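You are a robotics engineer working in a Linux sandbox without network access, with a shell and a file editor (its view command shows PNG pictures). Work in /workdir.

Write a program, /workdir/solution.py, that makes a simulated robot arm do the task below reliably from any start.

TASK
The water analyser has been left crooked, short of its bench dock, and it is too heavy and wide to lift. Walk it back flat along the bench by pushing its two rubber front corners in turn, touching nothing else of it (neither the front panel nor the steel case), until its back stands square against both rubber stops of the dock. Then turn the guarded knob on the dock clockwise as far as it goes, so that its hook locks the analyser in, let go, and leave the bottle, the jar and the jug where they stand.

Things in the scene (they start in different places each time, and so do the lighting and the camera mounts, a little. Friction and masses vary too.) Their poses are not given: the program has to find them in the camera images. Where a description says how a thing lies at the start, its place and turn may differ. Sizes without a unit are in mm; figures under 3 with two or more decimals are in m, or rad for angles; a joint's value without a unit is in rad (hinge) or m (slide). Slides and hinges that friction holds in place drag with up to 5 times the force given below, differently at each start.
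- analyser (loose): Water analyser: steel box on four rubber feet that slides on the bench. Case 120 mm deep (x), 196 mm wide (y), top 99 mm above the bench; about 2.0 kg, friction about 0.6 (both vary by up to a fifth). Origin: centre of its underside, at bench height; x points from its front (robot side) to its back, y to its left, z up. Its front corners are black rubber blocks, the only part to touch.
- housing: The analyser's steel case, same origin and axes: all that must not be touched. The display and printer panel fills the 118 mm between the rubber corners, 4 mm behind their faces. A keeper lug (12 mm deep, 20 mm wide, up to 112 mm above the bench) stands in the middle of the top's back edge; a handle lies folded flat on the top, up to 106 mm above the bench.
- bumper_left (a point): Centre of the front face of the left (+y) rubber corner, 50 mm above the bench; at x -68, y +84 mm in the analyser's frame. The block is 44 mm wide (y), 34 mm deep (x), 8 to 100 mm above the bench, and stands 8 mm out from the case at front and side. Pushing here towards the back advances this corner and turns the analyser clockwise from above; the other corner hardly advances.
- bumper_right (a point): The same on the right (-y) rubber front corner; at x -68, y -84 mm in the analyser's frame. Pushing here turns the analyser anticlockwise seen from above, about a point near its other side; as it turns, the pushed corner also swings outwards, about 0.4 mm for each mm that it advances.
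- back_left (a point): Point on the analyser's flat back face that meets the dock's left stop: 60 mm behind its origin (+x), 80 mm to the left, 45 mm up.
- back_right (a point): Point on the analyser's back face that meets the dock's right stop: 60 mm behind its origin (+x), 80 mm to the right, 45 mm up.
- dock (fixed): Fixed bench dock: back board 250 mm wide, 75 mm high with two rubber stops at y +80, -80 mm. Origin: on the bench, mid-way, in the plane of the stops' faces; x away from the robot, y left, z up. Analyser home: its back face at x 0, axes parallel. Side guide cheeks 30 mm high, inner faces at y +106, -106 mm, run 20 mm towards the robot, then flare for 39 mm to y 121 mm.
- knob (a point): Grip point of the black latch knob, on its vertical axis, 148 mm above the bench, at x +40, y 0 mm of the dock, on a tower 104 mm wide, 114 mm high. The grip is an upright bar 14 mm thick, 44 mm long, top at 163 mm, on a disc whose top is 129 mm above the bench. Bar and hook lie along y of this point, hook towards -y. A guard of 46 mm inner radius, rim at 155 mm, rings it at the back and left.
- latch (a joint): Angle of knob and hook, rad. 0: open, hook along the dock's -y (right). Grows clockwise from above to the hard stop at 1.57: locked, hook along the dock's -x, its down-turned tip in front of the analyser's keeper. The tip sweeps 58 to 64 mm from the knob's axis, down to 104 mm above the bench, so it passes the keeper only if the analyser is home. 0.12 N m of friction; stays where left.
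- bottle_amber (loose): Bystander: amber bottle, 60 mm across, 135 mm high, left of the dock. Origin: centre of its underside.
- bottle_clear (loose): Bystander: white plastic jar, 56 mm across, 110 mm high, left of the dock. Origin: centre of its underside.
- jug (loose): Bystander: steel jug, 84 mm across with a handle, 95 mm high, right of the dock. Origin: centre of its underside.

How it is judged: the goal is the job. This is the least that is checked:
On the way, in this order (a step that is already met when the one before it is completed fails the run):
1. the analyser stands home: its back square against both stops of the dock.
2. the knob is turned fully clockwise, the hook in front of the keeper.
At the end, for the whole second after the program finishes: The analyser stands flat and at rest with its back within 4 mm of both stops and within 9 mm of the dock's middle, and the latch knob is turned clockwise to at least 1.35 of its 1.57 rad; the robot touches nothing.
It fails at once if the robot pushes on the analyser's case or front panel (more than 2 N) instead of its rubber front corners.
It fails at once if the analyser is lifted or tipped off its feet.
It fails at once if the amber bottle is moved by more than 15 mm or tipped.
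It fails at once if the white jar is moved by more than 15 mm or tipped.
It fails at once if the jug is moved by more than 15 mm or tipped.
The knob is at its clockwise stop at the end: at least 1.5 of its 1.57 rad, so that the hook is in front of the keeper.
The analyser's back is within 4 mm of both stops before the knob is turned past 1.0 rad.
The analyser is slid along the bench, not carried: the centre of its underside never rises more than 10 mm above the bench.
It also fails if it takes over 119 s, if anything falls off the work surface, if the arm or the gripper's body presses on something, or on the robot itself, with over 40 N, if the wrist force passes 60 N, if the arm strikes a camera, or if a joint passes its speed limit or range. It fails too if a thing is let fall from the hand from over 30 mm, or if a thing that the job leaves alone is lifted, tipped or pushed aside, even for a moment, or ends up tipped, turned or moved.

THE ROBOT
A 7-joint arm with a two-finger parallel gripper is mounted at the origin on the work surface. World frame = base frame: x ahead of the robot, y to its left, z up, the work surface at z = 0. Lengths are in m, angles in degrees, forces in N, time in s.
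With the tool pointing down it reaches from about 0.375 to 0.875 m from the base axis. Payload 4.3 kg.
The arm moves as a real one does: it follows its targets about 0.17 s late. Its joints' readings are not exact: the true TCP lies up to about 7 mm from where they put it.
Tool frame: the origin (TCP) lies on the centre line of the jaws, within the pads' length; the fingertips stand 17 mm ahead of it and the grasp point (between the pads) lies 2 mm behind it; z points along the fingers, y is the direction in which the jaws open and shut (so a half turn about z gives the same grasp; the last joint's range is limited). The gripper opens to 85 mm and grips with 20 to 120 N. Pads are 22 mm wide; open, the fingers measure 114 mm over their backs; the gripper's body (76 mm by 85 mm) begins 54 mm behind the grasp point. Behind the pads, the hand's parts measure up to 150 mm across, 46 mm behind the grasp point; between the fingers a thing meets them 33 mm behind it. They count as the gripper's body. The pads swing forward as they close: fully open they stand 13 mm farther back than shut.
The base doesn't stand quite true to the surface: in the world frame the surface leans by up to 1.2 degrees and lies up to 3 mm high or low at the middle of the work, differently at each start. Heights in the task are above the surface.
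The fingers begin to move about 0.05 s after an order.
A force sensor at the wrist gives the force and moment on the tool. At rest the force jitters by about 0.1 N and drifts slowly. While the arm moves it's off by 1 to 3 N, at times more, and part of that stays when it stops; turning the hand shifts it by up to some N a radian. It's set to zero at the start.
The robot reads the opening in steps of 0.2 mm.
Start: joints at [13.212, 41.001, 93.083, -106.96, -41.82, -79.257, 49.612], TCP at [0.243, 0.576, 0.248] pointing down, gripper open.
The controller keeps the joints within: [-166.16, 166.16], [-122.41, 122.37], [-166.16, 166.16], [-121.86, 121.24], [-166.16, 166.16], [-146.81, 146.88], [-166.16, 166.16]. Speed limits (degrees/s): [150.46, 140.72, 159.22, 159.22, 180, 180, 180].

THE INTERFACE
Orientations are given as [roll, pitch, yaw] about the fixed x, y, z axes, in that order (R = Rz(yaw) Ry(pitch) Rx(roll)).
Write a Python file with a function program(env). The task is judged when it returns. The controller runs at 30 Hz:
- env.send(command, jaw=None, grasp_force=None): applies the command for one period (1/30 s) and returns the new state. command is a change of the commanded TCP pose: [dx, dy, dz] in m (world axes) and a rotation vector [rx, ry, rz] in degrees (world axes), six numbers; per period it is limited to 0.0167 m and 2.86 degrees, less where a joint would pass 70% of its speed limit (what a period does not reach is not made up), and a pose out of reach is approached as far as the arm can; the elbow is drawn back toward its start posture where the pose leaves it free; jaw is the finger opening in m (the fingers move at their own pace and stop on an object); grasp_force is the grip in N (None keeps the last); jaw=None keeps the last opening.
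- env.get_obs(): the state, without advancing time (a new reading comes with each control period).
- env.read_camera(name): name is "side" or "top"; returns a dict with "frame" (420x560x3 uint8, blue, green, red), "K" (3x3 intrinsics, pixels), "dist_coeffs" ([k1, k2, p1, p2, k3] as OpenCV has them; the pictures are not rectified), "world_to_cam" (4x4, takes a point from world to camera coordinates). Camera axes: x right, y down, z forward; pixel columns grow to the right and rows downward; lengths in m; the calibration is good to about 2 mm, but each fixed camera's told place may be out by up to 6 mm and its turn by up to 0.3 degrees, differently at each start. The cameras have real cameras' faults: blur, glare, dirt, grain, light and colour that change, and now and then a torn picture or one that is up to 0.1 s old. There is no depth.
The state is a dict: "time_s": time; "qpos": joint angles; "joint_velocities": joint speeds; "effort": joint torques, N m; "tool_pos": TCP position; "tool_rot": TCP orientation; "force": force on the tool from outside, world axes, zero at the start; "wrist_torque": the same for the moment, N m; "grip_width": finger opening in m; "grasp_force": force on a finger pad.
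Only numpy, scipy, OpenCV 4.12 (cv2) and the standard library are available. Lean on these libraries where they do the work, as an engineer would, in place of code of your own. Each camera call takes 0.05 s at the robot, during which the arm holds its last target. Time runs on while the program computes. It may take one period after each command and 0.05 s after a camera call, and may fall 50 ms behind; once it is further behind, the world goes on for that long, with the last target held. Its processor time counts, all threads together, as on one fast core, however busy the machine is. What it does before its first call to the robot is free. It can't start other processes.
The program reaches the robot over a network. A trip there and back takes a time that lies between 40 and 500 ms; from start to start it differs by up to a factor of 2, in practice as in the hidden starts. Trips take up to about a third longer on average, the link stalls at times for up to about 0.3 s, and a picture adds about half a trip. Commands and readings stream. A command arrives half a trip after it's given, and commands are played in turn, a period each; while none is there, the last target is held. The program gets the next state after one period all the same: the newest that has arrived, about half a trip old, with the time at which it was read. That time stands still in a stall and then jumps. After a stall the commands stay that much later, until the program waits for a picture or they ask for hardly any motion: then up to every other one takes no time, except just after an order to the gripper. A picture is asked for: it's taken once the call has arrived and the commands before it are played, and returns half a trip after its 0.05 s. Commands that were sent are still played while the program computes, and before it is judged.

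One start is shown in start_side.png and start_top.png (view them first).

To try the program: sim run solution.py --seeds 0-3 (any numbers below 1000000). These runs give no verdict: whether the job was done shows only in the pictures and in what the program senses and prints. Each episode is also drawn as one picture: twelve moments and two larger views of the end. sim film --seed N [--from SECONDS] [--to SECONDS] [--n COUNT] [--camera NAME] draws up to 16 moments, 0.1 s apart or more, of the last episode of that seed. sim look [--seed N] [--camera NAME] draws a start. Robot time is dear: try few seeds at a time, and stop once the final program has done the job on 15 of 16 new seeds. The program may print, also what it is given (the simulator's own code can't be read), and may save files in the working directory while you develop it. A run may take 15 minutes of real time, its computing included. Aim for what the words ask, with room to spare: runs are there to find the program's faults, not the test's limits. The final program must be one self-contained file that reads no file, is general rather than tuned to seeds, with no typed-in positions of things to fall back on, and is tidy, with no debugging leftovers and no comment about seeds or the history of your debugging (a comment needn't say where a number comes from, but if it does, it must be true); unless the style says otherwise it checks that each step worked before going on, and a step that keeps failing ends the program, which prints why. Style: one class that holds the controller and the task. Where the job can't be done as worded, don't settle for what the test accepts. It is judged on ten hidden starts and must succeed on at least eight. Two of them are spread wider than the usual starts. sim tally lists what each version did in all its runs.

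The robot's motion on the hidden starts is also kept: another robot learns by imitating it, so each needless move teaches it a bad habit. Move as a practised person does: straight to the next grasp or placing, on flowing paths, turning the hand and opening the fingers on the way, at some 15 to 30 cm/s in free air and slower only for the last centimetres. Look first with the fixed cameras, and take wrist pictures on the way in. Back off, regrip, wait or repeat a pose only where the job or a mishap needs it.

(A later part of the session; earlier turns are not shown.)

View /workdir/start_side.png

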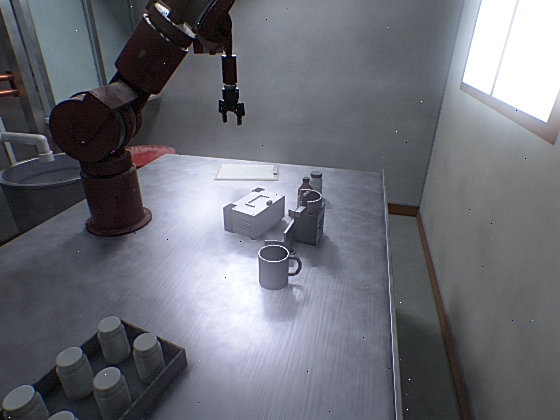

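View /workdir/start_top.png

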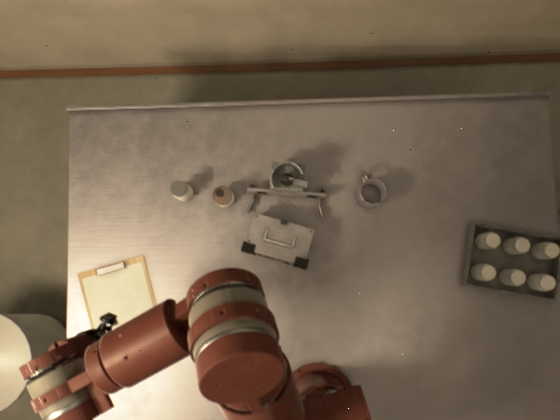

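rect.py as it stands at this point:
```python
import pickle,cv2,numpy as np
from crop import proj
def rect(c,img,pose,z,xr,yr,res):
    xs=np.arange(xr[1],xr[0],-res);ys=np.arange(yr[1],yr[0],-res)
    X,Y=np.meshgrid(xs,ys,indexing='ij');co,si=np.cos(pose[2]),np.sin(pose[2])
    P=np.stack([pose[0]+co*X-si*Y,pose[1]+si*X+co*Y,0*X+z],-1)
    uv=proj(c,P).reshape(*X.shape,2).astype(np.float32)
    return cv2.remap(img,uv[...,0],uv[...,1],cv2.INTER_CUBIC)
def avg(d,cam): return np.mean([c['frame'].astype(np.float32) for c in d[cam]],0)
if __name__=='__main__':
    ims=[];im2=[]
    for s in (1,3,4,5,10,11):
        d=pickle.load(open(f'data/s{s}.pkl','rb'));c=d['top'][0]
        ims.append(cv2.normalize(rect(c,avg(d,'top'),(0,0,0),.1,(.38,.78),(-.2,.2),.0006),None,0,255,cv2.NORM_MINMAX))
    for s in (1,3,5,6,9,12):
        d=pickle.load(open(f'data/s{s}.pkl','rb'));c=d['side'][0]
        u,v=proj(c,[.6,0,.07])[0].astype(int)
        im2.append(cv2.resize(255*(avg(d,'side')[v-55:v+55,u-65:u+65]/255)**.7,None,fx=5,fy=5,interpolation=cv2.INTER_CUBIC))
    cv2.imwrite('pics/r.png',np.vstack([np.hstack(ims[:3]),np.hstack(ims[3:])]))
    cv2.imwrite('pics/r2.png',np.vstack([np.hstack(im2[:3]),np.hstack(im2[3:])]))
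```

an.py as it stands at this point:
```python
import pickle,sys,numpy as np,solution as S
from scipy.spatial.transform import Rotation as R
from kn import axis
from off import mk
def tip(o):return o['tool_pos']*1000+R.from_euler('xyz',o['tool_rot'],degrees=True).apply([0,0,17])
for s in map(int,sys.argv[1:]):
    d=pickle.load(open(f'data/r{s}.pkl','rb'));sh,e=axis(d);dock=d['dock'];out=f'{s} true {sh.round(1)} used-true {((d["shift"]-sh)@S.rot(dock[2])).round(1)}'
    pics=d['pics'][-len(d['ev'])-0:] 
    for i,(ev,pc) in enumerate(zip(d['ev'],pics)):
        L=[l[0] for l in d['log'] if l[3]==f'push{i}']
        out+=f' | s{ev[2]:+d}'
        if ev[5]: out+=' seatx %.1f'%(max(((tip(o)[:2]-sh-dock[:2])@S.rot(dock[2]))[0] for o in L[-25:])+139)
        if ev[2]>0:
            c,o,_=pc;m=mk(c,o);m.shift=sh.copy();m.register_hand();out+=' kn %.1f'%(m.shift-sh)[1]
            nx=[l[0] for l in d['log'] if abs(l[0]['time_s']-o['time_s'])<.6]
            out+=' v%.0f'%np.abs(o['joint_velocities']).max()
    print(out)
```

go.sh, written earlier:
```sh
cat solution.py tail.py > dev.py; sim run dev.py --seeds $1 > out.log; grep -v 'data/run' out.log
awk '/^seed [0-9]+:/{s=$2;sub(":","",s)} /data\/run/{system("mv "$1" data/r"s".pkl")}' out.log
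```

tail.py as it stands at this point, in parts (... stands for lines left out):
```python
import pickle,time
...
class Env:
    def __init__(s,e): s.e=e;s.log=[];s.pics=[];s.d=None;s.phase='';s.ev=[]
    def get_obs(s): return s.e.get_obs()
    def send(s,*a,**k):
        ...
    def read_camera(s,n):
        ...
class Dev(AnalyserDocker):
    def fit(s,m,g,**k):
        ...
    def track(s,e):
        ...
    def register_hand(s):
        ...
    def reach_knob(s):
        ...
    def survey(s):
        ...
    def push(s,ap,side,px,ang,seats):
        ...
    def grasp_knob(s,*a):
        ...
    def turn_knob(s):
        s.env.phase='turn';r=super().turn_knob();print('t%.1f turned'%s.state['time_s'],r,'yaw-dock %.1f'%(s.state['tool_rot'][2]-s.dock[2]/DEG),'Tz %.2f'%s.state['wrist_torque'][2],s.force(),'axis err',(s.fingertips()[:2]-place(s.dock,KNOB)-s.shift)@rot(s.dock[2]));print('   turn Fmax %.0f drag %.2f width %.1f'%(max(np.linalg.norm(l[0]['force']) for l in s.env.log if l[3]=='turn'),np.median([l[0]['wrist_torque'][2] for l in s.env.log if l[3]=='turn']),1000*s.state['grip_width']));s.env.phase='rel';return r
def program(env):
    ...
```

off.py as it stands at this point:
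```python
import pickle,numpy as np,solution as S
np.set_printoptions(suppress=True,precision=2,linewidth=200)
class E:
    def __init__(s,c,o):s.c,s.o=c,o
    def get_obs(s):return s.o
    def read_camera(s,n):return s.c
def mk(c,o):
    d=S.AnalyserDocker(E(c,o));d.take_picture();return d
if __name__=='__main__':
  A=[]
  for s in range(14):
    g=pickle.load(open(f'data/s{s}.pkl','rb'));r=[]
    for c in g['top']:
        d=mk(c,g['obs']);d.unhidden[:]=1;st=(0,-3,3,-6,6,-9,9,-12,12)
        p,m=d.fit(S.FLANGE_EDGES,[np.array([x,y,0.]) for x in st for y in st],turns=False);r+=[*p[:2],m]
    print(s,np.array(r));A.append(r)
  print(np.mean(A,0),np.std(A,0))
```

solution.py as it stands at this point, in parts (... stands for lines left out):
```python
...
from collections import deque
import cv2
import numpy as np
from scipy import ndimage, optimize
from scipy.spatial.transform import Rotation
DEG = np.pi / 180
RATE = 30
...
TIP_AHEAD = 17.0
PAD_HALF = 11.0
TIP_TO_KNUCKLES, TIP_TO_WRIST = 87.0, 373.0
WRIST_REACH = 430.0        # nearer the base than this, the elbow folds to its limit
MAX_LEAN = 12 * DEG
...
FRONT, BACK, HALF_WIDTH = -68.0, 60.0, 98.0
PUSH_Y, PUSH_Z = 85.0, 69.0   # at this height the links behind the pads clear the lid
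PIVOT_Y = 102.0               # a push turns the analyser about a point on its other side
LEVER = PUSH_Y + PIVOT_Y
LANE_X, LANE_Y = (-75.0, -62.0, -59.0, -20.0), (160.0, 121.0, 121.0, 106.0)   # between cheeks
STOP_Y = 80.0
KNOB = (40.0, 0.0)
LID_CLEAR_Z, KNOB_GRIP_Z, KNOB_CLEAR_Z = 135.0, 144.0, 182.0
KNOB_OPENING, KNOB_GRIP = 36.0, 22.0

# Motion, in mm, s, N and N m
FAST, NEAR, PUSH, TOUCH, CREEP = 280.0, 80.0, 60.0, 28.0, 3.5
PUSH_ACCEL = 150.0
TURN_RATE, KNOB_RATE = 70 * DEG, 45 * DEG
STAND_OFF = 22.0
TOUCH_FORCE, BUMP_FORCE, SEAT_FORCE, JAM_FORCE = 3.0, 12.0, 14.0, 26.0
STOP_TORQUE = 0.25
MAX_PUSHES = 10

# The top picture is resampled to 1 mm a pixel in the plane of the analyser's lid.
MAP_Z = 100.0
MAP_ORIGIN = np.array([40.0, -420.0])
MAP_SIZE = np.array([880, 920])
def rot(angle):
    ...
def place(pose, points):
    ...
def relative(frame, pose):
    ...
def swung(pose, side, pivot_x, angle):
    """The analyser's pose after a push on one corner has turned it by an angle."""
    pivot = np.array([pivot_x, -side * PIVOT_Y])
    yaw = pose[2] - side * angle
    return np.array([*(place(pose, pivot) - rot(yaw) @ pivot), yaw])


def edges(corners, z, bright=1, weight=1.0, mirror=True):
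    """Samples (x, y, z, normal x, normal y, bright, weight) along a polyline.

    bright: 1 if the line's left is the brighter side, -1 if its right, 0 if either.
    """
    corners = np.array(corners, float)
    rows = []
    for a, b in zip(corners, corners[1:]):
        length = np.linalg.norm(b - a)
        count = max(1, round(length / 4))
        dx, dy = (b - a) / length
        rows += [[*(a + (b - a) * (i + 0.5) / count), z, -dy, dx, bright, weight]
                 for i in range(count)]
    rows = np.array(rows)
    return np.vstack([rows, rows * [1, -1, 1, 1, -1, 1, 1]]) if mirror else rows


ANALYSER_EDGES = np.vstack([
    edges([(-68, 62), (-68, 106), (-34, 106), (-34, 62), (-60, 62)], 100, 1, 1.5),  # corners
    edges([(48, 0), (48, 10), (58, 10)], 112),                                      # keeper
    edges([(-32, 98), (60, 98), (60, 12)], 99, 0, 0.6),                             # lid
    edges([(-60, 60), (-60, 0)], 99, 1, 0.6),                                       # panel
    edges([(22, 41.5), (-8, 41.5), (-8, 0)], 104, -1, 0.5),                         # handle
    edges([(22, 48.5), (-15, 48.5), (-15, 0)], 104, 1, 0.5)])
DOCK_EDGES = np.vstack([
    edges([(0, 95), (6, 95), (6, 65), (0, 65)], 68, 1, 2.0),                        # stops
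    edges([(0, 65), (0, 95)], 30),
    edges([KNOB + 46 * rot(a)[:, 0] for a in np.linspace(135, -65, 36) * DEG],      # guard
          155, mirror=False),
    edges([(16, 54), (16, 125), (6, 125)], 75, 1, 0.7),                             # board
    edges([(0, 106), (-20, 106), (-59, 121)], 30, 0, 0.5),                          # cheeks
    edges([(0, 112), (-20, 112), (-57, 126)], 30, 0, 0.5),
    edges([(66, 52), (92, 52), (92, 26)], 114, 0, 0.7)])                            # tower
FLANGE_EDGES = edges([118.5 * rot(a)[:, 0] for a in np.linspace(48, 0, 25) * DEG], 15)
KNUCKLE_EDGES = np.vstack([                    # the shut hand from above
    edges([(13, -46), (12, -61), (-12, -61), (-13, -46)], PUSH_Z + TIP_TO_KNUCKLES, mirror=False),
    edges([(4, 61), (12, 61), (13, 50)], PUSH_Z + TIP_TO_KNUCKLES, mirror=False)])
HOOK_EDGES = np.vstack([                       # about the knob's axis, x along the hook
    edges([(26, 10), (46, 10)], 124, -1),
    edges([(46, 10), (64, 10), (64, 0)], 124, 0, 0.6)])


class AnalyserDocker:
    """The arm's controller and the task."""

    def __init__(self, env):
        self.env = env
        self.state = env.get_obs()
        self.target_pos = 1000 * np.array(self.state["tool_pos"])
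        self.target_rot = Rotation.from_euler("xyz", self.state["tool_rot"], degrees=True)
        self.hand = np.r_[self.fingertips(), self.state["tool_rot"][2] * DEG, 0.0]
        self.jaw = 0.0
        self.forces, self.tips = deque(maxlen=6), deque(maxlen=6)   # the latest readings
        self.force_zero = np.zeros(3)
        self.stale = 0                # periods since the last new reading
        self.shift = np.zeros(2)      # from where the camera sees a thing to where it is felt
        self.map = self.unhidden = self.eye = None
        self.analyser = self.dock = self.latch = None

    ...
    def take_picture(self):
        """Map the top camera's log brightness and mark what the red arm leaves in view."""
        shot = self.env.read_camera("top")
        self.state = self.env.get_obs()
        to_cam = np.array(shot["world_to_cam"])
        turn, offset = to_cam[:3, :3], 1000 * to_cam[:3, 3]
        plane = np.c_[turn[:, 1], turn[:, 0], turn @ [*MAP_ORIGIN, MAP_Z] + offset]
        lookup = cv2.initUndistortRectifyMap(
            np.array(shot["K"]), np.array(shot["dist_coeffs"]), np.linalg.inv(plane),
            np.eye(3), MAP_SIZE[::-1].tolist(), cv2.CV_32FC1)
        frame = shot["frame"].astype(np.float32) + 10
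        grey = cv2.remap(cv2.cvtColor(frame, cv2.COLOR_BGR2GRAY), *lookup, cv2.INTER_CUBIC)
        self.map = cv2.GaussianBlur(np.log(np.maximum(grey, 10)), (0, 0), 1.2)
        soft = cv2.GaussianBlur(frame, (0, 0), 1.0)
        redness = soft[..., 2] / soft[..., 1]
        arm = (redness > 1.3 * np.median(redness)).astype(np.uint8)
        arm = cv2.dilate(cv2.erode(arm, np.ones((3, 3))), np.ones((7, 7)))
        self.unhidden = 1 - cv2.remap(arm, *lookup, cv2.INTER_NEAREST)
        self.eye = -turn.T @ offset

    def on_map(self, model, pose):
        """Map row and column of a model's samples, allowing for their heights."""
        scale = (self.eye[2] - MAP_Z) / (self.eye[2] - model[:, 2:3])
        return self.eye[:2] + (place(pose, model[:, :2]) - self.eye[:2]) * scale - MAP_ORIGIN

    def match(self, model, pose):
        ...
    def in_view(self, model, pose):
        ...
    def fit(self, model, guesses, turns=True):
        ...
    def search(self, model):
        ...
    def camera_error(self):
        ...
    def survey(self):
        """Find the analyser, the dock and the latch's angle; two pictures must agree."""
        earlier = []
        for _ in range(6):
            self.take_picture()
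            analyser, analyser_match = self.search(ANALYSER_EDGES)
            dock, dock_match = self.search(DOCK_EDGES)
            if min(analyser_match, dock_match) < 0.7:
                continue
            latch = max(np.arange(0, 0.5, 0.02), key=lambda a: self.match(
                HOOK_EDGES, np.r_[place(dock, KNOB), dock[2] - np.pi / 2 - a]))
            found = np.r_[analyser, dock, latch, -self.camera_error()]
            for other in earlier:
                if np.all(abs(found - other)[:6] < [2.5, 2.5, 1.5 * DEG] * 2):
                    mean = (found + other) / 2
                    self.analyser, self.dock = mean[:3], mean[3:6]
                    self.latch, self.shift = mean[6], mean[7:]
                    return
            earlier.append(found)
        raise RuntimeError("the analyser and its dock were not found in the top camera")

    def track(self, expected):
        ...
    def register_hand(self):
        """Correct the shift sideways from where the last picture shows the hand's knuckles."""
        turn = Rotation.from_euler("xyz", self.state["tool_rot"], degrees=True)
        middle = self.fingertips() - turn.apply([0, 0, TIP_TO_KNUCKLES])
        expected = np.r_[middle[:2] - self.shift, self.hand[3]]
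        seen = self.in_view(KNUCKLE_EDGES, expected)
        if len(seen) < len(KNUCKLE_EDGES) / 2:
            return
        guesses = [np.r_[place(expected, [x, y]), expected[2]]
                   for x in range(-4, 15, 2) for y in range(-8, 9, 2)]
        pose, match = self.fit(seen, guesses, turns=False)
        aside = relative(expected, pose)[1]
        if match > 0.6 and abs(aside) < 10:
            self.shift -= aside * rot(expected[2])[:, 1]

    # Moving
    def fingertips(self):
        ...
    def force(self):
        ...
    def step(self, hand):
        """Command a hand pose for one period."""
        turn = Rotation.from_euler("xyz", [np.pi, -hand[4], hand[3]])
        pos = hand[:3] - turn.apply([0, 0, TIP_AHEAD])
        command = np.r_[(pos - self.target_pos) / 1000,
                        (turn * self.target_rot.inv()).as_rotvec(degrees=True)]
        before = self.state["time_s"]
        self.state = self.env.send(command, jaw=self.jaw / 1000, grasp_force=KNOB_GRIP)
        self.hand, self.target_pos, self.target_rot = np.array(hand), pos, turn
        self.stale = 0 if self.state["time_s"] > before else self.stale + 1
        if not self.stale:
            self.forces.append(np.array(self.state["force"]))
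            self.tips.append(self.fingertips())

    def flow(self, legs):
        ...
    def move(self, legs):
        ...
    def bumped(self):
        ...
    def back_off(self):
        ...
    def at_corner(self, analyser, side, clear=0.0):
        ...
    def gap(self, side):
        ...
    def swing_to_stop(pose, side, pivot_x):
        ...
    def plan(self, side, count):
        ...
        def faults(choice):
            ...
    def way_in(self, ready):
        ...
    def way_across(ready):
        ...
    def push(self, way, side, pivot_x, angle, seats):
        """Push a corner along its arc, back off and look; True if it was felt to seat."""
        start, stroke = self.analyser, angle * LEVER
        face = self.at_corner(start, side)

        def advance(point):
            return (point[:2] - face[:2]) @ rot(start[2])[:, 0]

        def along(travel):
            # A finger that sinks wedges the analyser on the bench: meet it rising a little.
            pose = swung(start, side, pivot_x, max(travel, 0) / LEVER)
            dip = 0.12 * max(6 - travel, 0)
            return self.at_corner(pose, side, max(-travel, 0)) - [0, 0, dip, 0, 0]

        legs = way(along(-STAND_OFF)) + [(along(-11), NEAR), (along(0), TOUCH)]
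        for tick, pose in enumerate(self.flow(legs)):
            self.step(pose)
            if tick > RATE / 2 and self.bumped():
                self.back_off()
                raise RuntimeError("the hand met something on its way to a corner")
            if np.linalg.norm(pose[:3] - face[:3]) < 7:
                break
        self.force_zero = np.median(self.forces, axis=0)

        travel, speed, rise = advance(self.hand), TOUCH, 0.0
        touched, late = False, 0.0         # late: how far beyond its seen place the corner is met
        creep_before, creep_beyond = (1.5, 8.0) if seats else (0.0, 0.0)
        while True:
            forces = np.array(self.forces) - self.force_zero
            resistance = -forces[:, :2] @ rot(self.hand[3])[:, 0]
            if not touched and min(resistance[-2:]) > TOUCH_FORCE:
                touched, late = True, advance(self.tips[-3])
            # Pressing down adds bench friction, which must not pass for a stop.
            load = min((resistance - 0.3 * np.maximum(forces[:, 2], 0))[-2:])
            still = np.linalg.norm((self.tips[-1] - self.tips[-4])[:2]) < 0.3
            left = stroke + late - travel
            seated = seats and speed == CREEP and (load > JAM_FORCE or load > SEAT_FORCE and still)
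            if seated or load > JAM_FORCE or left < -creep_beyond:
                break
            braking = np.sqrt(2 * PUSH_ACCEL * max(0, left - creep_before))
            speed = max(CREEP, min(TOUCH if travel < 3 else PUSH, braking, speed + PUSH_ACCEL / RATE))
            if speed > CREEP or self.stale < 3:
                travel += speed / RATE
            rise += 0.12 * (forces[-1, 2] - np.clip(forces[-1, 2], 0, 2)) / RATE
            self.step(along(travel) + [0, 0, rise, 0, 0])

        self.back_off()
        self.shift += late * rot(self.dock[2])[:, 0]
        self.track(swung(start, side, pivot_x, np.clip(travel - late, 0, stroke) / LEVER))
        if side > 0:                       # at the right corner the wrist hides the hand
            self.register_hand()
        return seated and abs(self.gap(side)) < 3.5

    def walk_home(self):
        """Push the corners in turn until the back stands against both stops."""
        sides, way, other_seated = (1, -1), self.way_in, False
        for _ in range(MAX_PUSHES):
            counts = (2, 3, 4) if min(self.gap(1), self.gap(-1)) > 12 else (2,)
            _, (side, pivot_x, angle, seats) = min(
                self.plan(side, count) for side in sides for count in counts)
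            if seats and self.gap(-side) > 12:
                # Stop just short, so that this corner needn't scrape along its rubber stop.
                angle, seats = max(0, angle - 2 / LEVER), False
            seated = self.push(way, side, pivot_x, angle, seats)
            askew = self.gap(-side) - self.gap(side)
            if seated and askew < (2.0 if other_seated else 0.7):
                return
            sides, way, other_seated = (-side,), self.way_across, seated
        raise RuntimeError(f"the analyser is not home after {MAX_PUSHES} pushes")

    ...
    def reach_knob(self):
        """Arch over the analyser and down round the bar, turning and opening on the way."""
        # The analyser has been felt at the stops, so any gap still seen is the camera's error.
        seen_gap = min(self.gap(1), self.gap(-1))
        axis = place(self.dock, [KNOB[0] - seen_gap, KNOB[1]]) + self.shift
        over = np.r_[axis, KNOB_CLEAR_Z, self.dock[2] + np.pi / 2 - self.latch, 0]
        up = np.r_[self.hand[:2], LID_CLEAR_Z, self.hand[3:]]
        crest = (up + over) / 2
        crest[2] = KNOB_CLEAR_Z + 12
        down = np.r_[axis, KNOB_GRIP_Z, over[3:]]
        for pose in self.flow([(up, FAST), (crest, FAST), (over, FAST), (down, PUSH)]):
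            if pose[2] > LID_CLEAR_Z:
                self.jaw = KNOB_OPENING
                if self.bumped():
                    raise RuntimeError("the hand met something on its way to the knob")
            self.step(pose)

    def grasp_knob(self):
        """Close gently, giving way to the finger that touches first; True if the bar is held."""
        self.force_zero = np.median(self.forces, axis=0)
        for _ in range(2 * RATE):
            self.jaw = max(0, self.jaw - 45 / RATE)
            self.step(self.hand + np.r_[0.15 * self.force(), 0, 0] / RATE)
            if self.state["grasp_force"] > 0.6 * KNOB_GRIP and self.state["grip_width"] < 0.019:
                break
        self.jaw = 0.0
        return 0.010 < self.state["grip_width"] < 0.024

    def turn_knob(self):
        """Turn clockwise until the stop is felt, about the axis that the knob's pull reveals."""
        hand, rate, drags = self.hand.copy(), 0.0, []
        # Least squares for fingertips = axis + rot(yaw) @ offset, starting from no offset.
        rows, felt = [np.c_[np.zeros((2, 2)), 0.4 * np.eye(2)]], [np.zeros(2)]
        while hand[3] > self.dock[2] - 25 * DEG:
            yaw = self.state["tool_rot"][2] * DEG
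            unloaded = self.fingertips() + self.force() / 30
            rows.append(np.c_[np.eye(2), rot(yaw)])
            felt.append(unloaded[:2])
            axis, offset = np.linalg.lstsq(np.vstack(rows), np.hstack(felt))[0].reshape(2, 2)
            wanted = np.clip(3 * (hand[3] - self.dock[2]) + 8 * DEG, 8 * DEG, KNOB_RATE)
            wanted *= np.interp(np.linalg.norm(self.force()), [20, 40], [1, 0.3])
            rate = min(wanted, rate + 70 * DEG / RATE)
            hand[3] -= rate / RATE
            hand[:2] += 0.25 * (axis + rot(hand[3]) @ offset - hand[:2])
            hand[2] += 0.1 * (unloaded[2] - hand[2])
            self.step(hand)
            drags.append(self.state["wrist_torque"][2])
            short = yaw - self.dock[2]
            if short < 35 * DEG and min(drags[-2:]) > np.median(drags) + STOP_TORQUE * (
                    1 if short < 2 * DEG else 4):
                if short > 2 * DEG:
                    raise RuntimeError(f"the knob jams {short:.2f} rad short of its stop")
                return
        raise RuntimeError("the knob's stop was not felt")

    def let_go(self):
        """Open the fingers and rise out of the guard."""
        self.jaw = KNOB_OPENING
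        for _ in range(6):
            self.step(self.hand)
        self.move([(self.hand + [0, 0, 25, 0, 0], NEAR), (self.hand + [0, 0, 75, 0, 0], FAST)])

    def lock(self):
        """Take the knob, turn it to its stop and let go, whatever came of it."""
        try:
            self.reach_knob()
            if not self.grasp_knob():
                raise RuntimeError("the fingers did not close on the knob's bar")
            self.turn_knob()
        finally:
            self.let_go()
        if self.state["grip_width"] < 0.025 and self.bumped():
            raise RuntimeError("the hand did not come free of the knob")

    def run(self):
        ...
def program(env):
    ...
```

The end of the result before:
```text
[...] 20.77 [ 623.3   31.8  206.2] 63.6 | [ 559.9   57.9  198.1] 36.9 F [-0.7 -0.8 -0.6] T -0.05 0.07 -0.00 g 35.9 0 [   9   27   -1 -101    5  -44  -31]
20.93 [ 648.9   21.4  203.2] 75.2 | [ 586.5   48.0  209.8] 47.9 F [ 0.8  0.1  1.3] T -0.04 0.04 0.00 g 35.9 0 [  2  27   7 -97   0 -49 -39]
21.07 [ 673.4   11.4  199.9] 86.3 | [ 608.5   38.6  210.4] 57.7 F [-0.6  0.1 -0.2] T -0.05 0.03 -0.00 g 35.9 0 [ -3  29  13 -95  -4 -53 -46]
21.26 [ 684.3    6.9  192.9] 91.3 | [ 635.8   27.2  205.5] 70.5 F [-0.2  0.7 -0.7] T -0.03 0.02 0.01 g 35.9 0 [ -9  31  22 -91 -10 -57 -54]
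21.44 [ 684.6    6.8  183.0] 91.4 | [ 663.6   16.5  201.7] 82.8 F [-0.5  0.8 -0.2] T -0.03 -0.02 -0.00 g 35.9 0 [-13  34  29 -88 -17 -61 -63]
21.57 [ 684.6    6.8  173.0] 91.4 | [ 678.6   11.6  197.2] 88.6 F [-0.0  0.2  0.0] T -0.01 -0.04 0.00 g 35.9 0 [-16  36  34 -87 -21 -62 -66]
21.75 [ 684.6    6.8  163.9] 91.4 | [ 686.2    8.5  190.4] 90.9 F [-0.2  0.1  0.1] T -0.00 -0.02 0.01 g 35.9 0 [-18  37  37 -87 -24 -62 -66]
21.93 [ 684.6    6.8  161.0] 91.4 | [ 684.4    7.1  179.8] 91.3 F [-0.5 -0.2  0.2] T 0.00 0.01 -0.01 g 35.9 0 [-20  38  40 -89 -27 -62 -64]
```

```bash
cd /workdir; cat > tr.py <<'E'
import pickle,sys,numpy as np,cv2,solution as S
from rect import rect
from off import mk
ims=[]
for s in map(int,sys.argv[1:]):
    d=pickle.load(open(f'data/r{s}.pkl','rb'));k=d['dock']
    for (c,o,f),ev in list(zip(d['pics'][-len(d['ev']):],d['ev']))[-2:]:
        im=rect(c,c['frame'],(k[0]/1000,k[1]/1000,k[2]),.1,(-.15,.04),(-.135,.135),.0003)[:630,:900].copy();m=mk(c,o)
        for p in (m.on_map(m.in_view(S.ANALYSER_EDGES,ev[1]),ev[1])+S.MAP_ORIGIN-k[:2])@S.rot(k[2]):cv2.circle(im,(int((135-p[1])/.3),int((40-p[0])/.3)),2,(0,255,0),-1)
        ims.append(im)
cv2.imwrite('pics/f.png',np.vstack([np.hstack(ims[i:i+2]) for i in range(0,len(ims),2)]))
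E
python3 tr.py 0 5
```

View /workdir/pics/f.png

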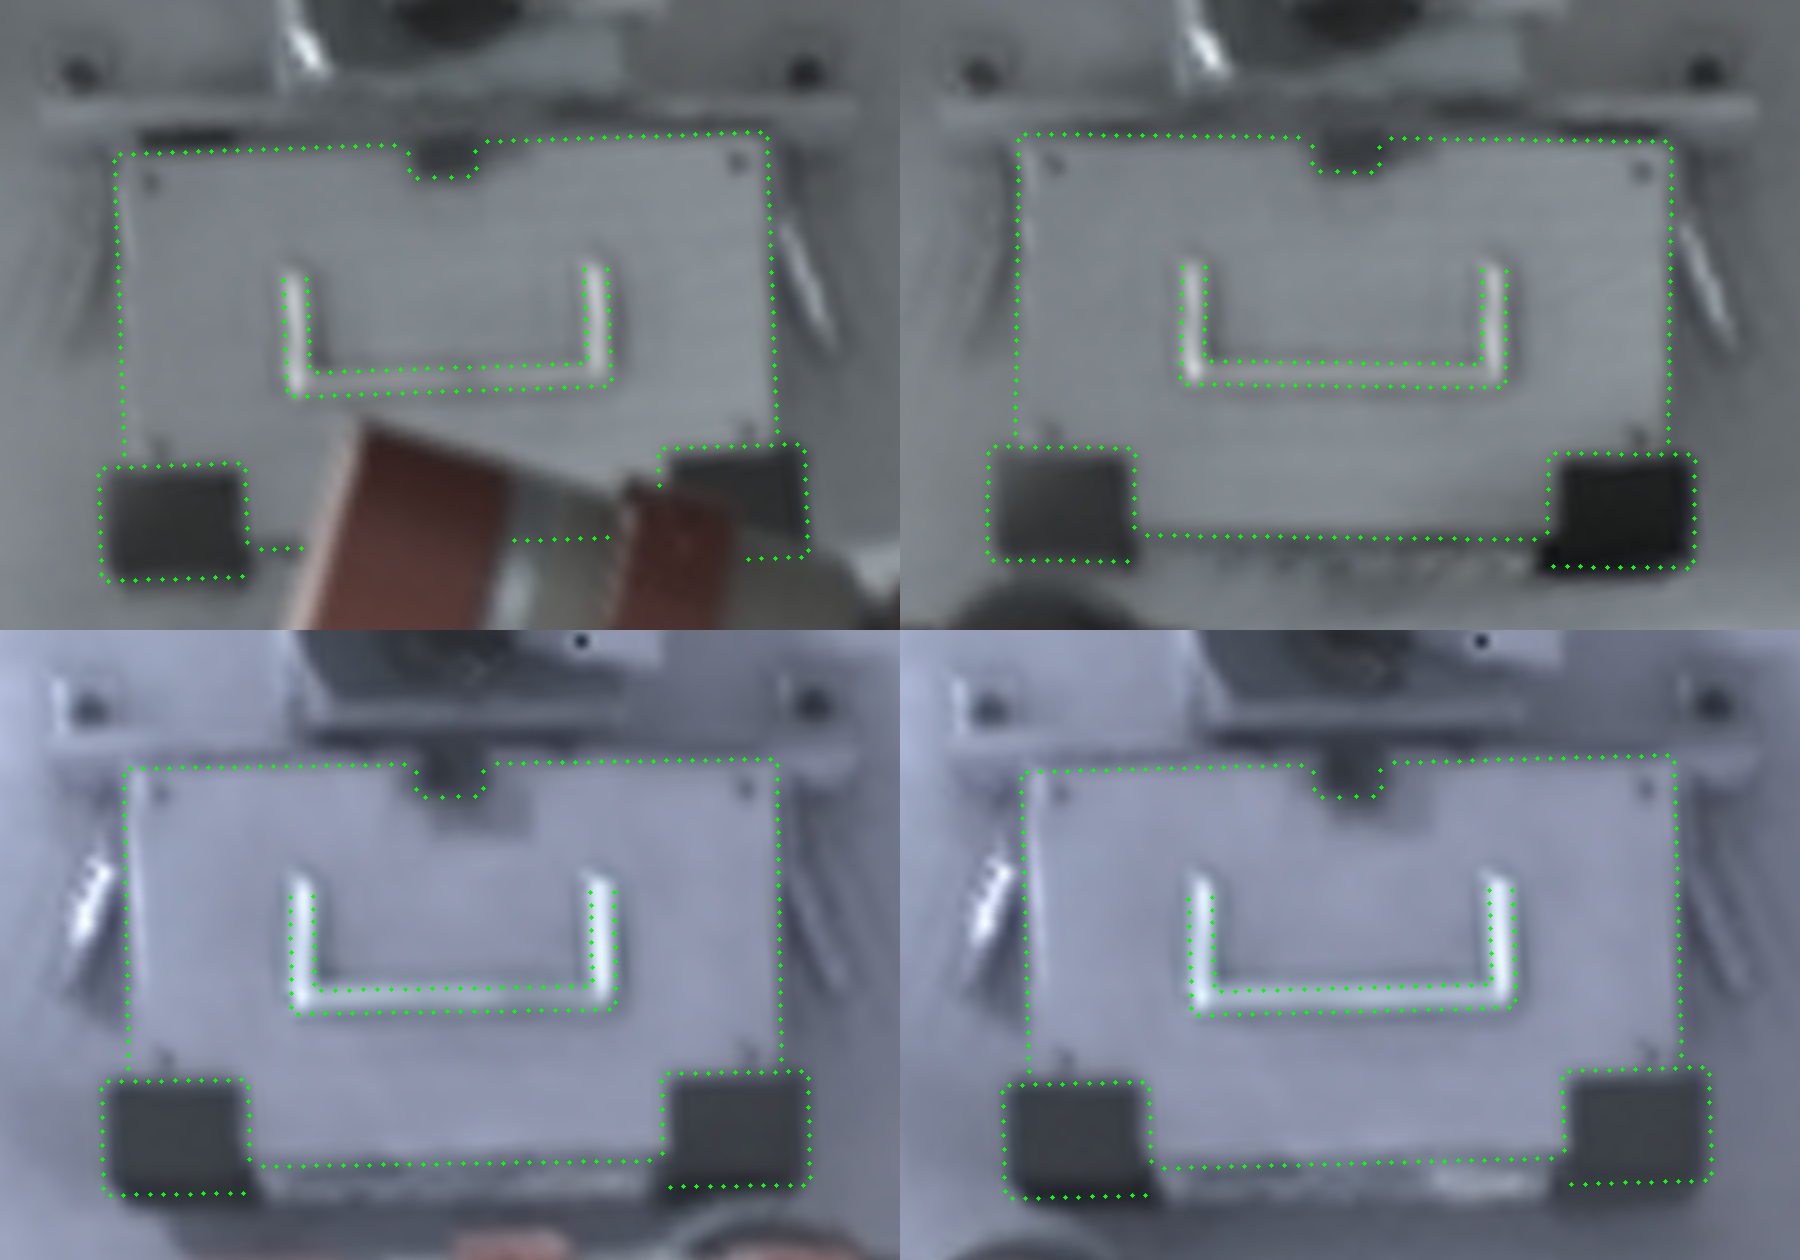

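```bash
cd /workdir; cat > ed.py <<'E'
s=open('solution.py').read()
def rep(a,b):
    global s
    assert a in s,a
    s=s.replace(a,b)
def between(a,b,t):
    global s
    i=s.index(a);j=s.index(b,i);s=s[:i]+t+s[j:]
def save(): open('solution.py','w').write(s)
E
python3 - <<'E'
from ed import *
between("def edges(","DOCK_EDGES",'''def edges(corners, z, bright=1, weight=1.0, mirror=True, foot=None):
    """Samples (x, y, z, normal x, normal y, bright, weight, foot) along a polyline.

    bright: 1 if the line's left is the brighter side, -1 if its right, 0 if either.
    foot: the height at which the edge shows when the camera sees the wall below it.
    """
    corners = np.array(corners, float)
    rows = []
    for a, b in zip(corners, corners[1:]):
        length = np.linalg.norm(b - a)
        count = max(1, round(length / 4))
        dx, dy = (b - a) / length
        rows += [[*(a + (b - a) * (i + 0.5) / count), z, -dy, dx, bright, weight, foot or z]
                 for i in range(count)]
    rows = np.array(rows)
    return np.vstack([rows, rows * [1, -1, 1, 1, -1, 1, 1, 1]]) if mirror else rows


ANALYSER_EDGES = np.vstack([
    edges([(-68, 62), (-68, 106), (-34, 106)], 100, foot=20),                       # corners
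    edges([(-34, 106), (-34, 62), (-60, 62)], 100, 1, 2.0),
    edges([(48, 0), (48, 10), (58, 10)], 112),                                      # keeper
    edges([(-32, 98), (60, 98), (60, 12)], 99, 0, 0.5),                             # lid
    edges([(-60, 60), (-60, 0)], 99, 1, 0.6),                                       # panel
    edges([(22, 41.5), (-8, 41.5), (-8, 0)], 104, -1, 0.5),                         # handle
    edges([(22, 48.5), (-15, 48.5), (-15, 0)], 104, 1, 0.5)])
''')
between("        scale = (self.eye[2]","    def match",'''        away = place(pose, model[:, :2]) - self.eye[:2]
        facing = np.sum(away * (model[:, 3:5] @ rot(pose[2]).T), axis=1) < 0
        scale = (self.eye[2] - MAP_Z) / (self.eye[2] - np.where(facing, model[:, 7], model[:, 2]))
        return self.eye[:2] + away * scale[:, None] - MAP_ORIGIN

''')
rep("np.log(np.maximum(grey, 10))","2 * np.log1p(np.maximum(grey, 0) / grey.mean())")
rep("np.arange(0, 0.5, 0.02)","np.arange(0, 0.31, 0.02)")
rep('''    edges([(26, 10), (46, 10)], 124, -1),
    edges([(46, 10), (64, 10), (64, 0)], 124, 0, 0.6)])''','''    edges([(26, 9), (50, 9)], 124, -1, mirror=False),
    edges([(26, 9), (64, 9), (64, 0)], 124, 0)])''')
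rep("KNOB_OPENING, KNOB_GRIP = 36.0, 22.0","BAR = 14.0\nKNOB_OPENING, KNOB_HOLD = 36.0, 16.5   # unclamped, the bar takes up the joints' play\nGRIP_FORCE = 22.0")
rep("grasp_force=KNOB_GRIP","grasp_force=GRIP_FORCE")
rep("STAND_OFF = 22.0\n","STAND_OFF = 22.0\nSEAT_GIVE = 2.3            # how far arm and rubber yield when a corner is pressed home\n")
rep("TURN_RATE, KNOB_RATE = 70 * DEG, 45 * DEG","TURN_RATE, KNOB_RATE, KNOB_CREEP = 70 * DEG, 40 * DEG, 8 * DEG")
rep("        self.map = self.unhidden","        self.hand_registered = False\n        self.seats = {}               # side: where the fingertips were when it seated\n        self.map = self.unhidden")
rep("            self.shift -= aside * rot(expected[2])[:, 1]\n","            self.shift -= aside * rot(expected[2])[:, 1]\n            self.hand_registered = True\n")
between("        def along(travel)","        legs = way(",'''        def along(travel):
            pose = swung(start, side, pivot_x, max(travel, 0) / LEVER)
            # A finger that sinks wedges the analyser on the bench: meet it rising a little.
            dip = 0.12 * max(6 - travel, 0)
            # An outward pull on a seated corner twists the other off its stop: end inwards.
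            inward = 0.6 * max(travel - stroke + 4, 0) if seats else 0.0
            return (self.at_corner(pose, side, max(-travel, 0))
                    - np.r_[side * inward * rot(pose[2])[:, 1], dip, 0, 0])

''')
between("        self.back_off()\n        self.shift +=","    def walk_home",'''        if seated:
            self.seats[side] = self.fingertips()
        self.back_off()
        self.shift += 0.6 * late * rot(self.dock[2])[:, 0]
        self.track(swung(start, side, pivot_x, np.clip(travel - late, 0, stroke) / LEVER))
        if side > 0 and not self.hand_registered:      # on the right the wrist hides the hand
            self.register_hand()
        return seated and abs(self.gap(side)) < 3.5

''')
rep("(2.0 if other_seated else 0.7)","(2.0 if other_seated else 0.3)")
between("        # The analyser has been felt","        over = ",'''        felt = np.mean([relative(self.dock, tip - np.r_[self.shift, 0])[0]
                        for tip in self.seats.values()])
        stops_x = felt - SEAT_GIVE + PAD_HALF - FRONT + BACK
        axis = place(self.dock, [stops_x + KNOB[0], KNOB[1]]) + self.shift
''')
between("    def grasp_knob","    def let_go",'''    def grasp_knob(self):
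        """Close gently on the bar, centring the hand if one finger touches early."""
        self.force_zero = np.median(self.forces, axis=0)
        across = rot(self.hand[3])[:, 1]
        centre, centred = self.hand.copy(), False
        while self.jaw > KNOB_HOLD:
            self.jaw = max(KNOB_HOLD, self.jaw - (45 if self.jaw > 26 else 16) / RATE)
            pull = self.force()[:2] @ across
            if not centred and abs(pull) > TOUCH_FORCE:
                slack = min(500 * self.state["grip_width"] - KNOB_HOLD / 2, 6)
                centre[:2], centred = self.fingertips()[:2] + np.sign(pull) * slack * across, True
            self.step(self.hand + 0.3 * (centre - self.hand))

    def bar_lag(self):
        """The angle by which the bar trails the hand that turns it between its pads."""
        width = max(1000 * self.state["grip_width"], BAR)
        return np.arccos(BAR / np.hypot(width, 2 * PAD_HALF)) - np.arctan2(2 * PAD_HALF, width)

    def turn_knob(self):
        """Turn clockwise until the stop is felt, about the axis that the knob's pull reveals."""
        hand, rate, drags = self.hand.copy(), 0.0, []
        # Least squares for fingertips = axis + rot(yaw) @ offset, starting from no offset.
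        rows, felt = [np.c_[np.zeros((2, 2)), 0.6 * np.eye(2)]], [np.zeros(2)]
        while hand[3] > self.dock[2] - 35 * DEG:
            yaw = self.state["tool_rot"][2] * DEG
            to_go = max(0, hand[3] + self.bar_lag() - self.dock[2]) / (np.pi / 2)
            wanted = KNOB_CREEP + (KNOB_RATE - KNOB_CREEP) * np.sqrt(to_go)
            wanted *= np.interp(np.linalg.norm(self.force()[:2]), [18, 32], [1, 0.3])
            rate = min(wanted, rate + 150 * DEG / RATE)
            hand[3] -= rate / RATE
            if drags or self.state["grasp_force"] > 1.5:
                drags.append(self.state["wrist_torque"][2])
                unloaded = self.fingertips() + self.force() / [12, 12, 30]
                rows.append(np.c_[np.eye(2), rot(yaw)])
                felt.append(unloaded[:2])
                axis, offset = np.linalg.lstsq(np.vstack(rows), np.hstack(felt))[0].reshape(2, 2)
                hand[:2] += 0.25 * (axis + rot(hand[3]) @ offset - hand[:2])
                hand[2] += 0.1 * (unloaded[2] - hand[2])
            self.step(hand)
            short = yaw + self.bar_lag() - self.dock[2]
            if short < 35 * DEG and len(drags) > RATE / 2:
                resistance = min(drags[-2:]) - np.median(drags)
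                if short < 1.5 * DEG and resistance > STOP_TORQUE:
                    return
                if resistance > 3 * STOP_TORQUE:
                    raise RuntimeError(f"the knob jams {short:.2f} rad short of its stop")
        raise RuntimeError("the knob's stop was not felt" if drags else "the fingers missed the bar")

''')
rep('''            if not self.grasp_knob():
                raise RuntimeError("the fingers did not close on the knob's bar")
''','''            self.grasp_knob()
''')
save()
t=open('tail.py').read()
t=t.replace("s.state['tool_rot'][2]-s.dock[2]/DEG","s.state['tool_rot'][2]+(s.bar_lag()-s.dock[2])/DEG")
open('tail.py','w').write(t)
E
python3 off.py | tail -3; python3 an.py 0 1 2 3 4 5; python3 - <<'E'
import pickle,numpy as np,solution as S
from off import mk
for s in range(14):
    g=pickle.load(open(f'data/s{s}.pkl','rb'));r=[]
    for c in g['top']:
        d=mk(c,g['obs']);d.survey();r.append(d.latch)
    out=[s,np.array(r),d.dock*[1,1,57.3],np.array([d.search(S.ANALYSER_EDGES)[1],d.search(S.DOCK_EDGES)[1]]),d.shift]
    if s<6:
        R=pickle.load(open(f'data/r{s}.pkl','rb'))
        for (c,o,f),ev in list(zip(R['pics'][-len(R['ev']):],R['ev']))[-2:]:
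            m=mk(c,o);m.dock=d.dock;m.track(ev[1]);out.append(np.array([m.gap(1),m.gap(-1),m.match(m.in_view(S.ANALYSER_EDGES,m.analyser),m.analyser)]))
    print(*out)
E
```

```text
12 [1.57 5.61 1.56 1.54 6.   1.56 1.63 6.5  1.56]
13 [4.66 2.68 1.81 4.64 2.41 1.87 4.86 2.67 1.82]
[ 0.05  0.41  1.53 -0.04  0.3   1.53  0.02  0.43  1.53] [4.94 5.05 0.23 4.81 5.1  0.22 4.84 4.99 0.22]
0 true [-6.4 -4.4] used-true [ 1.3 -3.2] | s+1 kn -0.9 v1 | s-1 seatx 1.9 | s+1 seatx 2.6 kn -2.7 v1
1 true [  5.1 -14.1] used-true [ 1.2 -1.9] | s-1 | s+1 kn 0.3 v0 | s-1 seatx 0.9 | s+1 seatx 0.7 kn -1.5 v1
2 true [-10.3  -4.5] used-true [ 0.8 -0.3] | s-1 | s+1 seatx 3.8 kn 0.2 v0 | s-1 seatx 2.8
3 true [-3.5  2.3] used-true [ 6.  -4.4] | s-1 | s+1 kn -1.3 v1 | s-1 seatx 3.2 | s+1 seatx 4.9 kn -3.6 v1
4 true [ 4.5 -1.6] used-true [ 1.8 -2.3] | s-1 | s+1 kn 0.8 v2 | s-1 seatx 1.9 | s+1 seatx 2.3 kn -1.9 v0
5 true [ 0.6 -3.1] used-true [ 2.7 -1.5] | s-1 | s+1 kn 0.4 v3 | s-1 seatx 3.1 | s+1 seatx 2.2 kn -1.5 v1
0 [0. 0. 0.] [622.05 -47.9   -8.89] [1.52 1.4 ] [-4.65 -2.49] [5.77 0.34 1.35] [0.45 1.54 1.37]
1 [0.16 0.16 0.16] [666.1   49.07   7.27] [1.42 1.38] [  6.23 -10.51] [ 0.27 -1.48  1.39] [ 0.17 -0.97  1.47]
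2 [0.1  0.08 0.06] [655.74   6.91  -7.44] [1.44 1.47] [-7.84  0.09] [1.39 3.19 1.44] [ 1.31 -1.34  1.45]
3 [0. 0. 0.] [642.84   7.93   1.44] [1.38 1.58] [-0.94  6.09] [1.03 0.02 1.46] [ 0.32 -0.31  1.49]
4 [0.28 0.28 0.28] [665.91 112.61  -7.57] [1.53 1.49] [ 6.67 -2.78] [ 1.43 -1.23  1.53] [ 0.16 -0.93  1.52]
5 [0.12 0.12 0.12] [665.51  45.39  -4.51] [1.36 1.33] [ 1.09 -2.49] [ 0.48 -2.39  1.41] [ 0.31 -1.64  1.42]
6 [0.1  0.12 0.12] [660.15  27.65  -2.23] [1.38 1.45] [3.87 6.95]
7 [0.04 0.04 0.04] [654.48 175.99  -4.17] [1.42 1.42] [-1.91  5.57]
8 [0.2 0.2 0.2] [605.39 -20.87   4.65] [1.59 1.68] [-0.46  2.48]
9 [0.04 0.02 0.02] [670.05  30.23   4.46] [1.37 1.41] [-6.15 -2.67]
10 [0.04 0.02 0.02] [642.52 -21.14  -6.77] [1.5  1.47] [ 1.86 -2.88]
11 [0.24 0.24 0.24] [639.21 -34.69  -7.89] [1.2  1.29] [8.52 5.77]
12 [0.16 0.16 0.16] [643.15 139.53  -5.77] [1.57 1.51] [-1.63 -6.5 ]
13 [0.04 0.04 0.04] [664.44 129.39  -4.44] [1.37 1.45] [-4.86 -2.67]
```

```bash
cd /workdir; python3 - <<'E'
from ed import *
rep('''            askew = self.gap(-side) - self.gap(side)
            if seated and askew < (2.0 if other_seated else 0.3):
''','''            if seated and other_seated and self.gap(-side) < other_gap + 1.5:
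''')
rep("            seated = self.push(way","            other_gap = self.gap(-side)\n            seated = self.push(way")
save()
E
sh go.sh 3-10 | grep -v drawn; python3 an.py 3 4 5 6 7 8 9 10
```

```text
seed 3: ran (30.28 s, 0.82 s of it while the program computed)
  peaks (forces smoothed over 0.04 s; joint_speed as a share of its limit): {'wrist_N': 34.78, 'joint_speed': 0.58}
  printed:
    t 0.9917 dock [642.9   7.9   1.4] rel [-142.1   -1.3  -11.2] latch 0.00 base [-0.5  7. ]
    t7.2 side-1 px  -8 ang 18.8 seat0 firm0 rel [-105.7   -0.9    5.7] err [ 2.8 -1.7 -1.9] m1.35 gaps 53.9 38.0 shift [-1.4  7. ] Fmax [-29.3   0.8  24. ] Fzmin -6.0 
    t10.8 side+1 px  20 ang 15.6 seat0 firm0 rel [-82.5   2.1 -10.1] err [-4.3 -2.2 -0.3] m1.48 gaps 9.4 37.5 shift [-2.1  1.3] Fmax [-17.3  -4.2  15.6] Fzmin -5.5 knuckle -5.6 m2.1
    t14.8 side-1 px   2 ang 11.4 seat1 firm1 rel [-61.8   0.2   1. ] err [ 0.5 -0.  -0.4] m1.51 gaps 3.1 0.4 shift [-2.9  1.3] Fmax [-23.3  -3.3  15.3] Fzmin -6.5 
    t19.6 side+1 px  -1 ang  1.0 seat1 firm1 rel [-60.   -0.4   0.2] err [ 0.1 -0.6  0.2] m1.48 gaps 0.3 -0.3 shift [-0.3  1.4] Fmax [-27.9  12.4  16.9] Fzmin -1.7 
    t22.9 grasp None 0.021464999999999998 [ 0.2 -0.1  0.4]
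    t27.4 turned None yaw-dock -3.6 Tz 0.69 [  2.   -0.8 -10.9] axis err [-5.2  1. ]
       turn Fmax 18 drag 0.21 width 16.5
    The analyser is home and the latch is at its stop.
seed 4: ran (27.12 s, 0.81 s of it while the program computed)
  peaks (forces smoothed over 0.04 s; joint_speed as a share of its limit): {'wrist_N': 37.7, 'joint_speed': 0.57}
  printed:
    t 1.275 dock [665.8 112.6  -7.6] rel [-125.6   -3.3  -10.8] latch 0.28 base [ 6.7 -2.8]
    t7.6 side-1 px   5 ang 24.1 seat0 firm0 rel [-85.5  -7.2  10.5] err [-3.2 -2.3 -2.8] m1.55 gaps 41.1 11.9 shift [ 4.5 -2.5] Fmax [-25.5   4.6  24.7] Fzmin -6.4 
    t12.6 side+1 px  25 ang 12.6 seat1 firm1 rel [-65.   -2.5  -3.2] err [-1.3 -2.4 -1.1] m1.53 gaps 0.6 9.5 shift [ 4.7 -3.3] Fmax [-33.8  13.6  13.4] Fzmin -5.8 knuckle -0.7 m2.1
    t16.6 side-1 px -30 ang  3.0 seat1 firm1 rel [-60.6  -1.4  -0.2] err [-0.9 -0.3 -0. ] m1.53 gaps 0.2 0.9 shift [ 3.3 -3.1] Fmax [-29.1   9.   32.1] Fzmin -4.9 
    t19.7 grasp None 0.023531999999999997 [-0.2  0.2  0. ]
    t24.0 turned None yaw-dock -3.9 Tz 1.01 [  3.5  -1.7 -10.2] axis err [-0.7  1.5]
       turn Fmax 27 drag 0.58 width 16.7
    The analyser is home and the latch is at its stop.
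seed 5: ran (29.87 s, 0.84 s of it while the program computed)
  peaks (forces smoothed over 0.04 s; joint_speed as a share of its limit): {'wrist_N': 26.81, 'joint_speed': 0.58}
  printed:
    t 1.1167 dock [665.5  45.4  -4.5] rel [-142.2   -3.9  -14.8] latch 0.12 base [ 1.1 -2.5]
    t7.2 side-1 px -19 ang 20.9 seat0 firm0 rel [-100.2   -4.1    3.3] err [ 4.1 -4.7 -2.8] m1.41 gaps 44.9 35.8 shift [ 0.6 -2.4] Fmax [-15.6  11.9  20. ] Fzmin -4.1 
    t10.6 side+1 px  37 ang 12.7 seat0 firm0 rel [-80.5   2.3 -11.4] err [-3.1 -1.1 -2. ] m1.46 gaps 5.8 37.5 shift [ 1.2 -3.2] Fmax [-19.7  -3.7  16. ] Fzmin -4.6 knuckle -0.7 m1.6
    t15.9 side-1 px  -4 ang 11.5 seat1 firm1 rel [-59.2   1.3   0.8] err [0.9 0.3 0.8] m1.43 gaps 0.3 -2.0 shift [ 0.8 -3.2] Fmax [-16.    9.7  18.5] Fzmin -5.1 
    t19.5 side+1 px  -1 ang  0.2 seat1 firm1 rel [-59.4   1.4   0.7] err [-0.5  0.1  0.1] m1.42 gaps 0.4 -1.7 shift [ 1.5 -3.2] Fmax [-24.1   5.1   4.9] Fzmin -8.2 
    t22.7 grasp None 0.020828999999999997 [-0.2  0.1 -0.4]
    t27.1 turned None yaw-dock -3.5 Tz 0.85 [  4.7  -2.3 -10. ] axis err [-0.4  0.1]
       turn Fmax 26 drag 0.36 width 16.5
    The analyser is home and the latch is at its stop.
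seed 6: ran (28.18 s, 0.86 s of it while the program computed)
  peaks (forces smoothed over 0.04 s; joint_speed as a share of its limit): {'wrist_N': 33.59, 'joint_speed': 0.52}
  printed:
    t 1.3167 dock [659.9  27.5  -2.2] rel [-114.4    2.8   -5.5] latch 0.11 base [3.9 7.3]
    t7.6 side-1 px  26 ang 18.1 seat0 firm0 rel [-85.2  -1.2  12.2] err [-2.7  2.8 -0.4] m1.45 gaps 43.5 9.7 shift [0.9 7.5] Fmax [-11.    1.4   9.6] Fzmin -4.3 
    t12.5 side+1 px  -9 ang 13.2 seat1 firm1 rel [-61.7  -1.4  -1. ] err [ 0.  -0.5  0. ] m1.36 gaps 0.3 3.1 shift [-0.   0.2] Fmax [-26.3   5.7  11.5] Fzmin -4.0 knuckle -7.3 m2.1
    t17.4 side-1 px  -5 ang  1.0 seat1 firm1 rel [-59.    0.3   0.2] err [0.9 1.6 0.3] m1.36 gaps -0.6 -1.3 shift [-1.4  0.3] Fmax [-26.8 -11.6  16.8] Fzmin -1.3 
    t20.6 grasp None 0.024644999999999997 [-0.6 -0.4 -0.3]
    t25.0 turned None yaw-dock -3.2 Tz 0.67 [ 4.3 -1.1 -8.2] axis err [1.7 0.8]
       turn Fmax 18 drag 0.23 width 16.5
    The analyser is home and the latch is at its stop.
seed 7: ran (10.45 s, 1.01 s of it while the program computed)
  peaks (forces smoothed over 0.04 s; joint_speed as a share of its limit): {'wrist_N': 1.3, 'joint_speed': 0.73}
  printed:
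    t 1.2 dock [654.5 176.   -4.2] rel [-136.7   11.    11.1] latch 0.04 base [-1.9  5.6]
    Stopped: the analyser is not to be seen where the push should have left it.
seed 8: ran (28.06 s, 0.73 s of it while the program computed)
  peaks (forces smoothed over 0.04 s; joint_speed as a share of its limit): {'wrist_N': 40.03, 'joint_speed': 0.53}
  printed:
    t 1.0583 dock [605.4 -20.9   4.7] rel [-118.2   -1.9   -3.8] latch 0.20 base [-0.4  2.7]
    t7.7 side-1 px  19 ang 18.5 seat0 firm0 rel [-85.1  -4.2  15.3] err [-0.1  0.7  0.6] m1.54 gaps 48.3 6.2 shift [-1.8  2.6] Fmax [-22.2  -1.   19.6] Fzmin -4.7 
    t13.9 side+1 px  -3 ang 14.8 seat1 firm1 rel [-60.2  -0.6   0.4] err [-1.1  0.9 -0.1] m1.59 gaps 0.8 -0.3 shift [-2.1 -2.3] Fmax [-38.6   4.1  14.4] Fzmin -4.5 knuckle -4.8 m2.1
    t17.6 side-1 px   0 ang  0.0 seat1 firm1 rel [-60.2  -0.5   0.4] err [0.  0.1 0. ] m1.50 gaps 0.8 -0.4 shift [-1.8 -2.2] Fmax [-37.2  -5.3  -1.8] Fzmin -8.1 
    t20.8 grasp None 0.021623999999999997 [ 0.1  0.1 -0.4]
    t25.1 turned None yaw-dock -4.4 Tz 1.05 [  0.4  -0.5 -11. ] axis err [-2.4  3.3]
       turn Fmax 11 drag 0.58 width 16.5
    The analyser is home and the latch is at its stop.
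seed 9: ran (27.04 s, 0.78 s of it while the program computed)
  peaks (forces smoothed over 0.04 s; joint_speed as a share of its limit): {'wrist_N': 34.65, 'joint_speed': 0.63}
  printed:
    t 1.2083 dock [670.5  30.4   4.5] rel [-123.     9.5   14.7] latch 0.04 base [-6.  -2.1]
    t7.4 side+1 px -16 ang 25.0 seat0 firm0 rel [-76.1  11.8  -7.8] err [1.1 7.9 2.5] m1.44 gaps 5.8 27.5 shift [-8.2 -6.1] Fmax [-12.1  -4.1   1.1] Fzmin -6.4 knuckle -3.9 m1.9
    t12.2 side-1 px  40 ang  8.6 seat1 firm1 rel [-61.9   6.1   1.5] err [-0.6  1.3  0.8] m1.43 gaps 4.0 -0.2 shift [-8.9 -6.2] Fmax [-24.7  -6.9   5.4] Fzmin -6.6 
    t16.1 side+1 px -55 ang  1.3 seat1 firm1 rel [-61.4   5.7   1.5] err [-1.8  0.8  1.2] m1.43 gaps 3.4 -0.7 shift [-7.5 -6. ] Fmax [-26.9  16.1  15.3] Fzmin -2.8 
    t19.4 grasp None 0.023372999999999998 [ 0.2  0.1 -0.3]
    t23.9 turned None yaw-dock -2.6 Tz 0.50 [ -0.2   4.  -10.2] axis err [-2.8  2.5]
       turn Fmax 18 drag 0.15 width 16.5
    The analyser is home and the latch is at its stop.
seed 10: ran (32.55 s, 0.82 s of it while the program computed)
  peaks (forces smoothed over 0.04 s; joint_speed as a share of its limit): {'wrist_N': 37.32, 'joint_speed': 0.67}
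  printed:
    t 1.4667 dock [642.4 -22.6  -6.3] rel [-129.9   -8.    12.1] latch 0.04 base [ 1.8 -2.9]
    t8.0 side+1 px  28 ang 26.0 seat0 firm0 rel [-92.1   2.2 -15.6] err [-7.7 -3.5 -1.7] m1.52 gaps 12.8 55.7 shift [-1.5 -5.1] Fmax [-20.   -1.5  20.4] Fzmin -5.0 knuckle -2.4 m2.1
    t11.8 side-1 px  -9 ang 16.2 seat0 firm0 rel [-61.    0.8  -0.5] err [ 2.2 -0.2 -1.1] m1.45 gaps 0.4 1.7 shift [-2.2 -5. ] Fmax [-9.4 -1.5 -2.3] Fzmin -5.8 
    t17.3 side+1 px  -0 ang  0.1 seat1 firm1 rel [-60.5   0.3  -0.2] err [ 0.4 -0.5  0.3] m1.50 gaps 0.2 0.7 shift [-0.4 -5.2] Fmax [-27.7  14.4   3. ] Fzmin -0.6 
    t21.2 side-1 px   0 ang  0.2 seat1 firm1 rel [-59.9   0.4   0.3] err [0.1 0.1 0.3] m1.45 gaps 0.4 -0.5 shift [-0.7 -5.2] Fmax [-38.3  -4.4  -0.2] Fzmin -4.7 
    t24.5 grasp None 0.024009 [-0.4 -0.6 -0.1]
    t29.3 turned None yaw-dock -4.7 Tz 1.11 [-0.3 -0.9 -8.7] axis err [-0.9  2.4]
       turn Fmax 11 drag 0.57 width 16.5
    The analyser is home and the latch is at its stop.
8 run
3 true [-3.8  2.3] used-true [ 3.5 -1. ] | s-1 | s+1 kn -0.7 v1 | s-1 seatx 3.2 | s+1 seatx 4.9 kn -2.5 v0
4 true [ 4.3 -1.8] used-true [-0.8 -1.4] | s-1 | s+1 seatx 2.3 kn -1.3 v1 | s-1 seatx -0.7
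5 true [ 0.3 -3.2] used-true [1.2 0.1] | s-1 | s+1 kn 0.2 v3 | s-1 seatx 2.5 | s+1 seatx 2.1 kn -1.1 v1
6 true [0.6 0.6] used-true [-1.9 -0.4] | s-1 | s+1 seatx 2.5 kn -0.4 v1 | s-1 seatx 0.9
Traceback (most recent call last):
  File "/workdir/an.py", line 7, in <module>
    d=pickle.load(open(f'data/r{s}.pkl','rb'));sh,e=axis(d);dock=d['dock'];out=f'{s} true {sh.round(1)} used-true {((d["shift"]-sh)@S.rot(dock[2])).round(1)}'
                                                    ~~~~^^^
  File "/workdir/kn.py", line 6, in axis
    A=np.vstack([np.c_[np.eye(2),S.rot(np.radians(o['tool_rot'][2]))] for o in L]);b=np.hstack([1000*o['tool_pos'][:2]+o['force'][:2]/60 for o in L])
ValueError: need at least one array to concatenate
```

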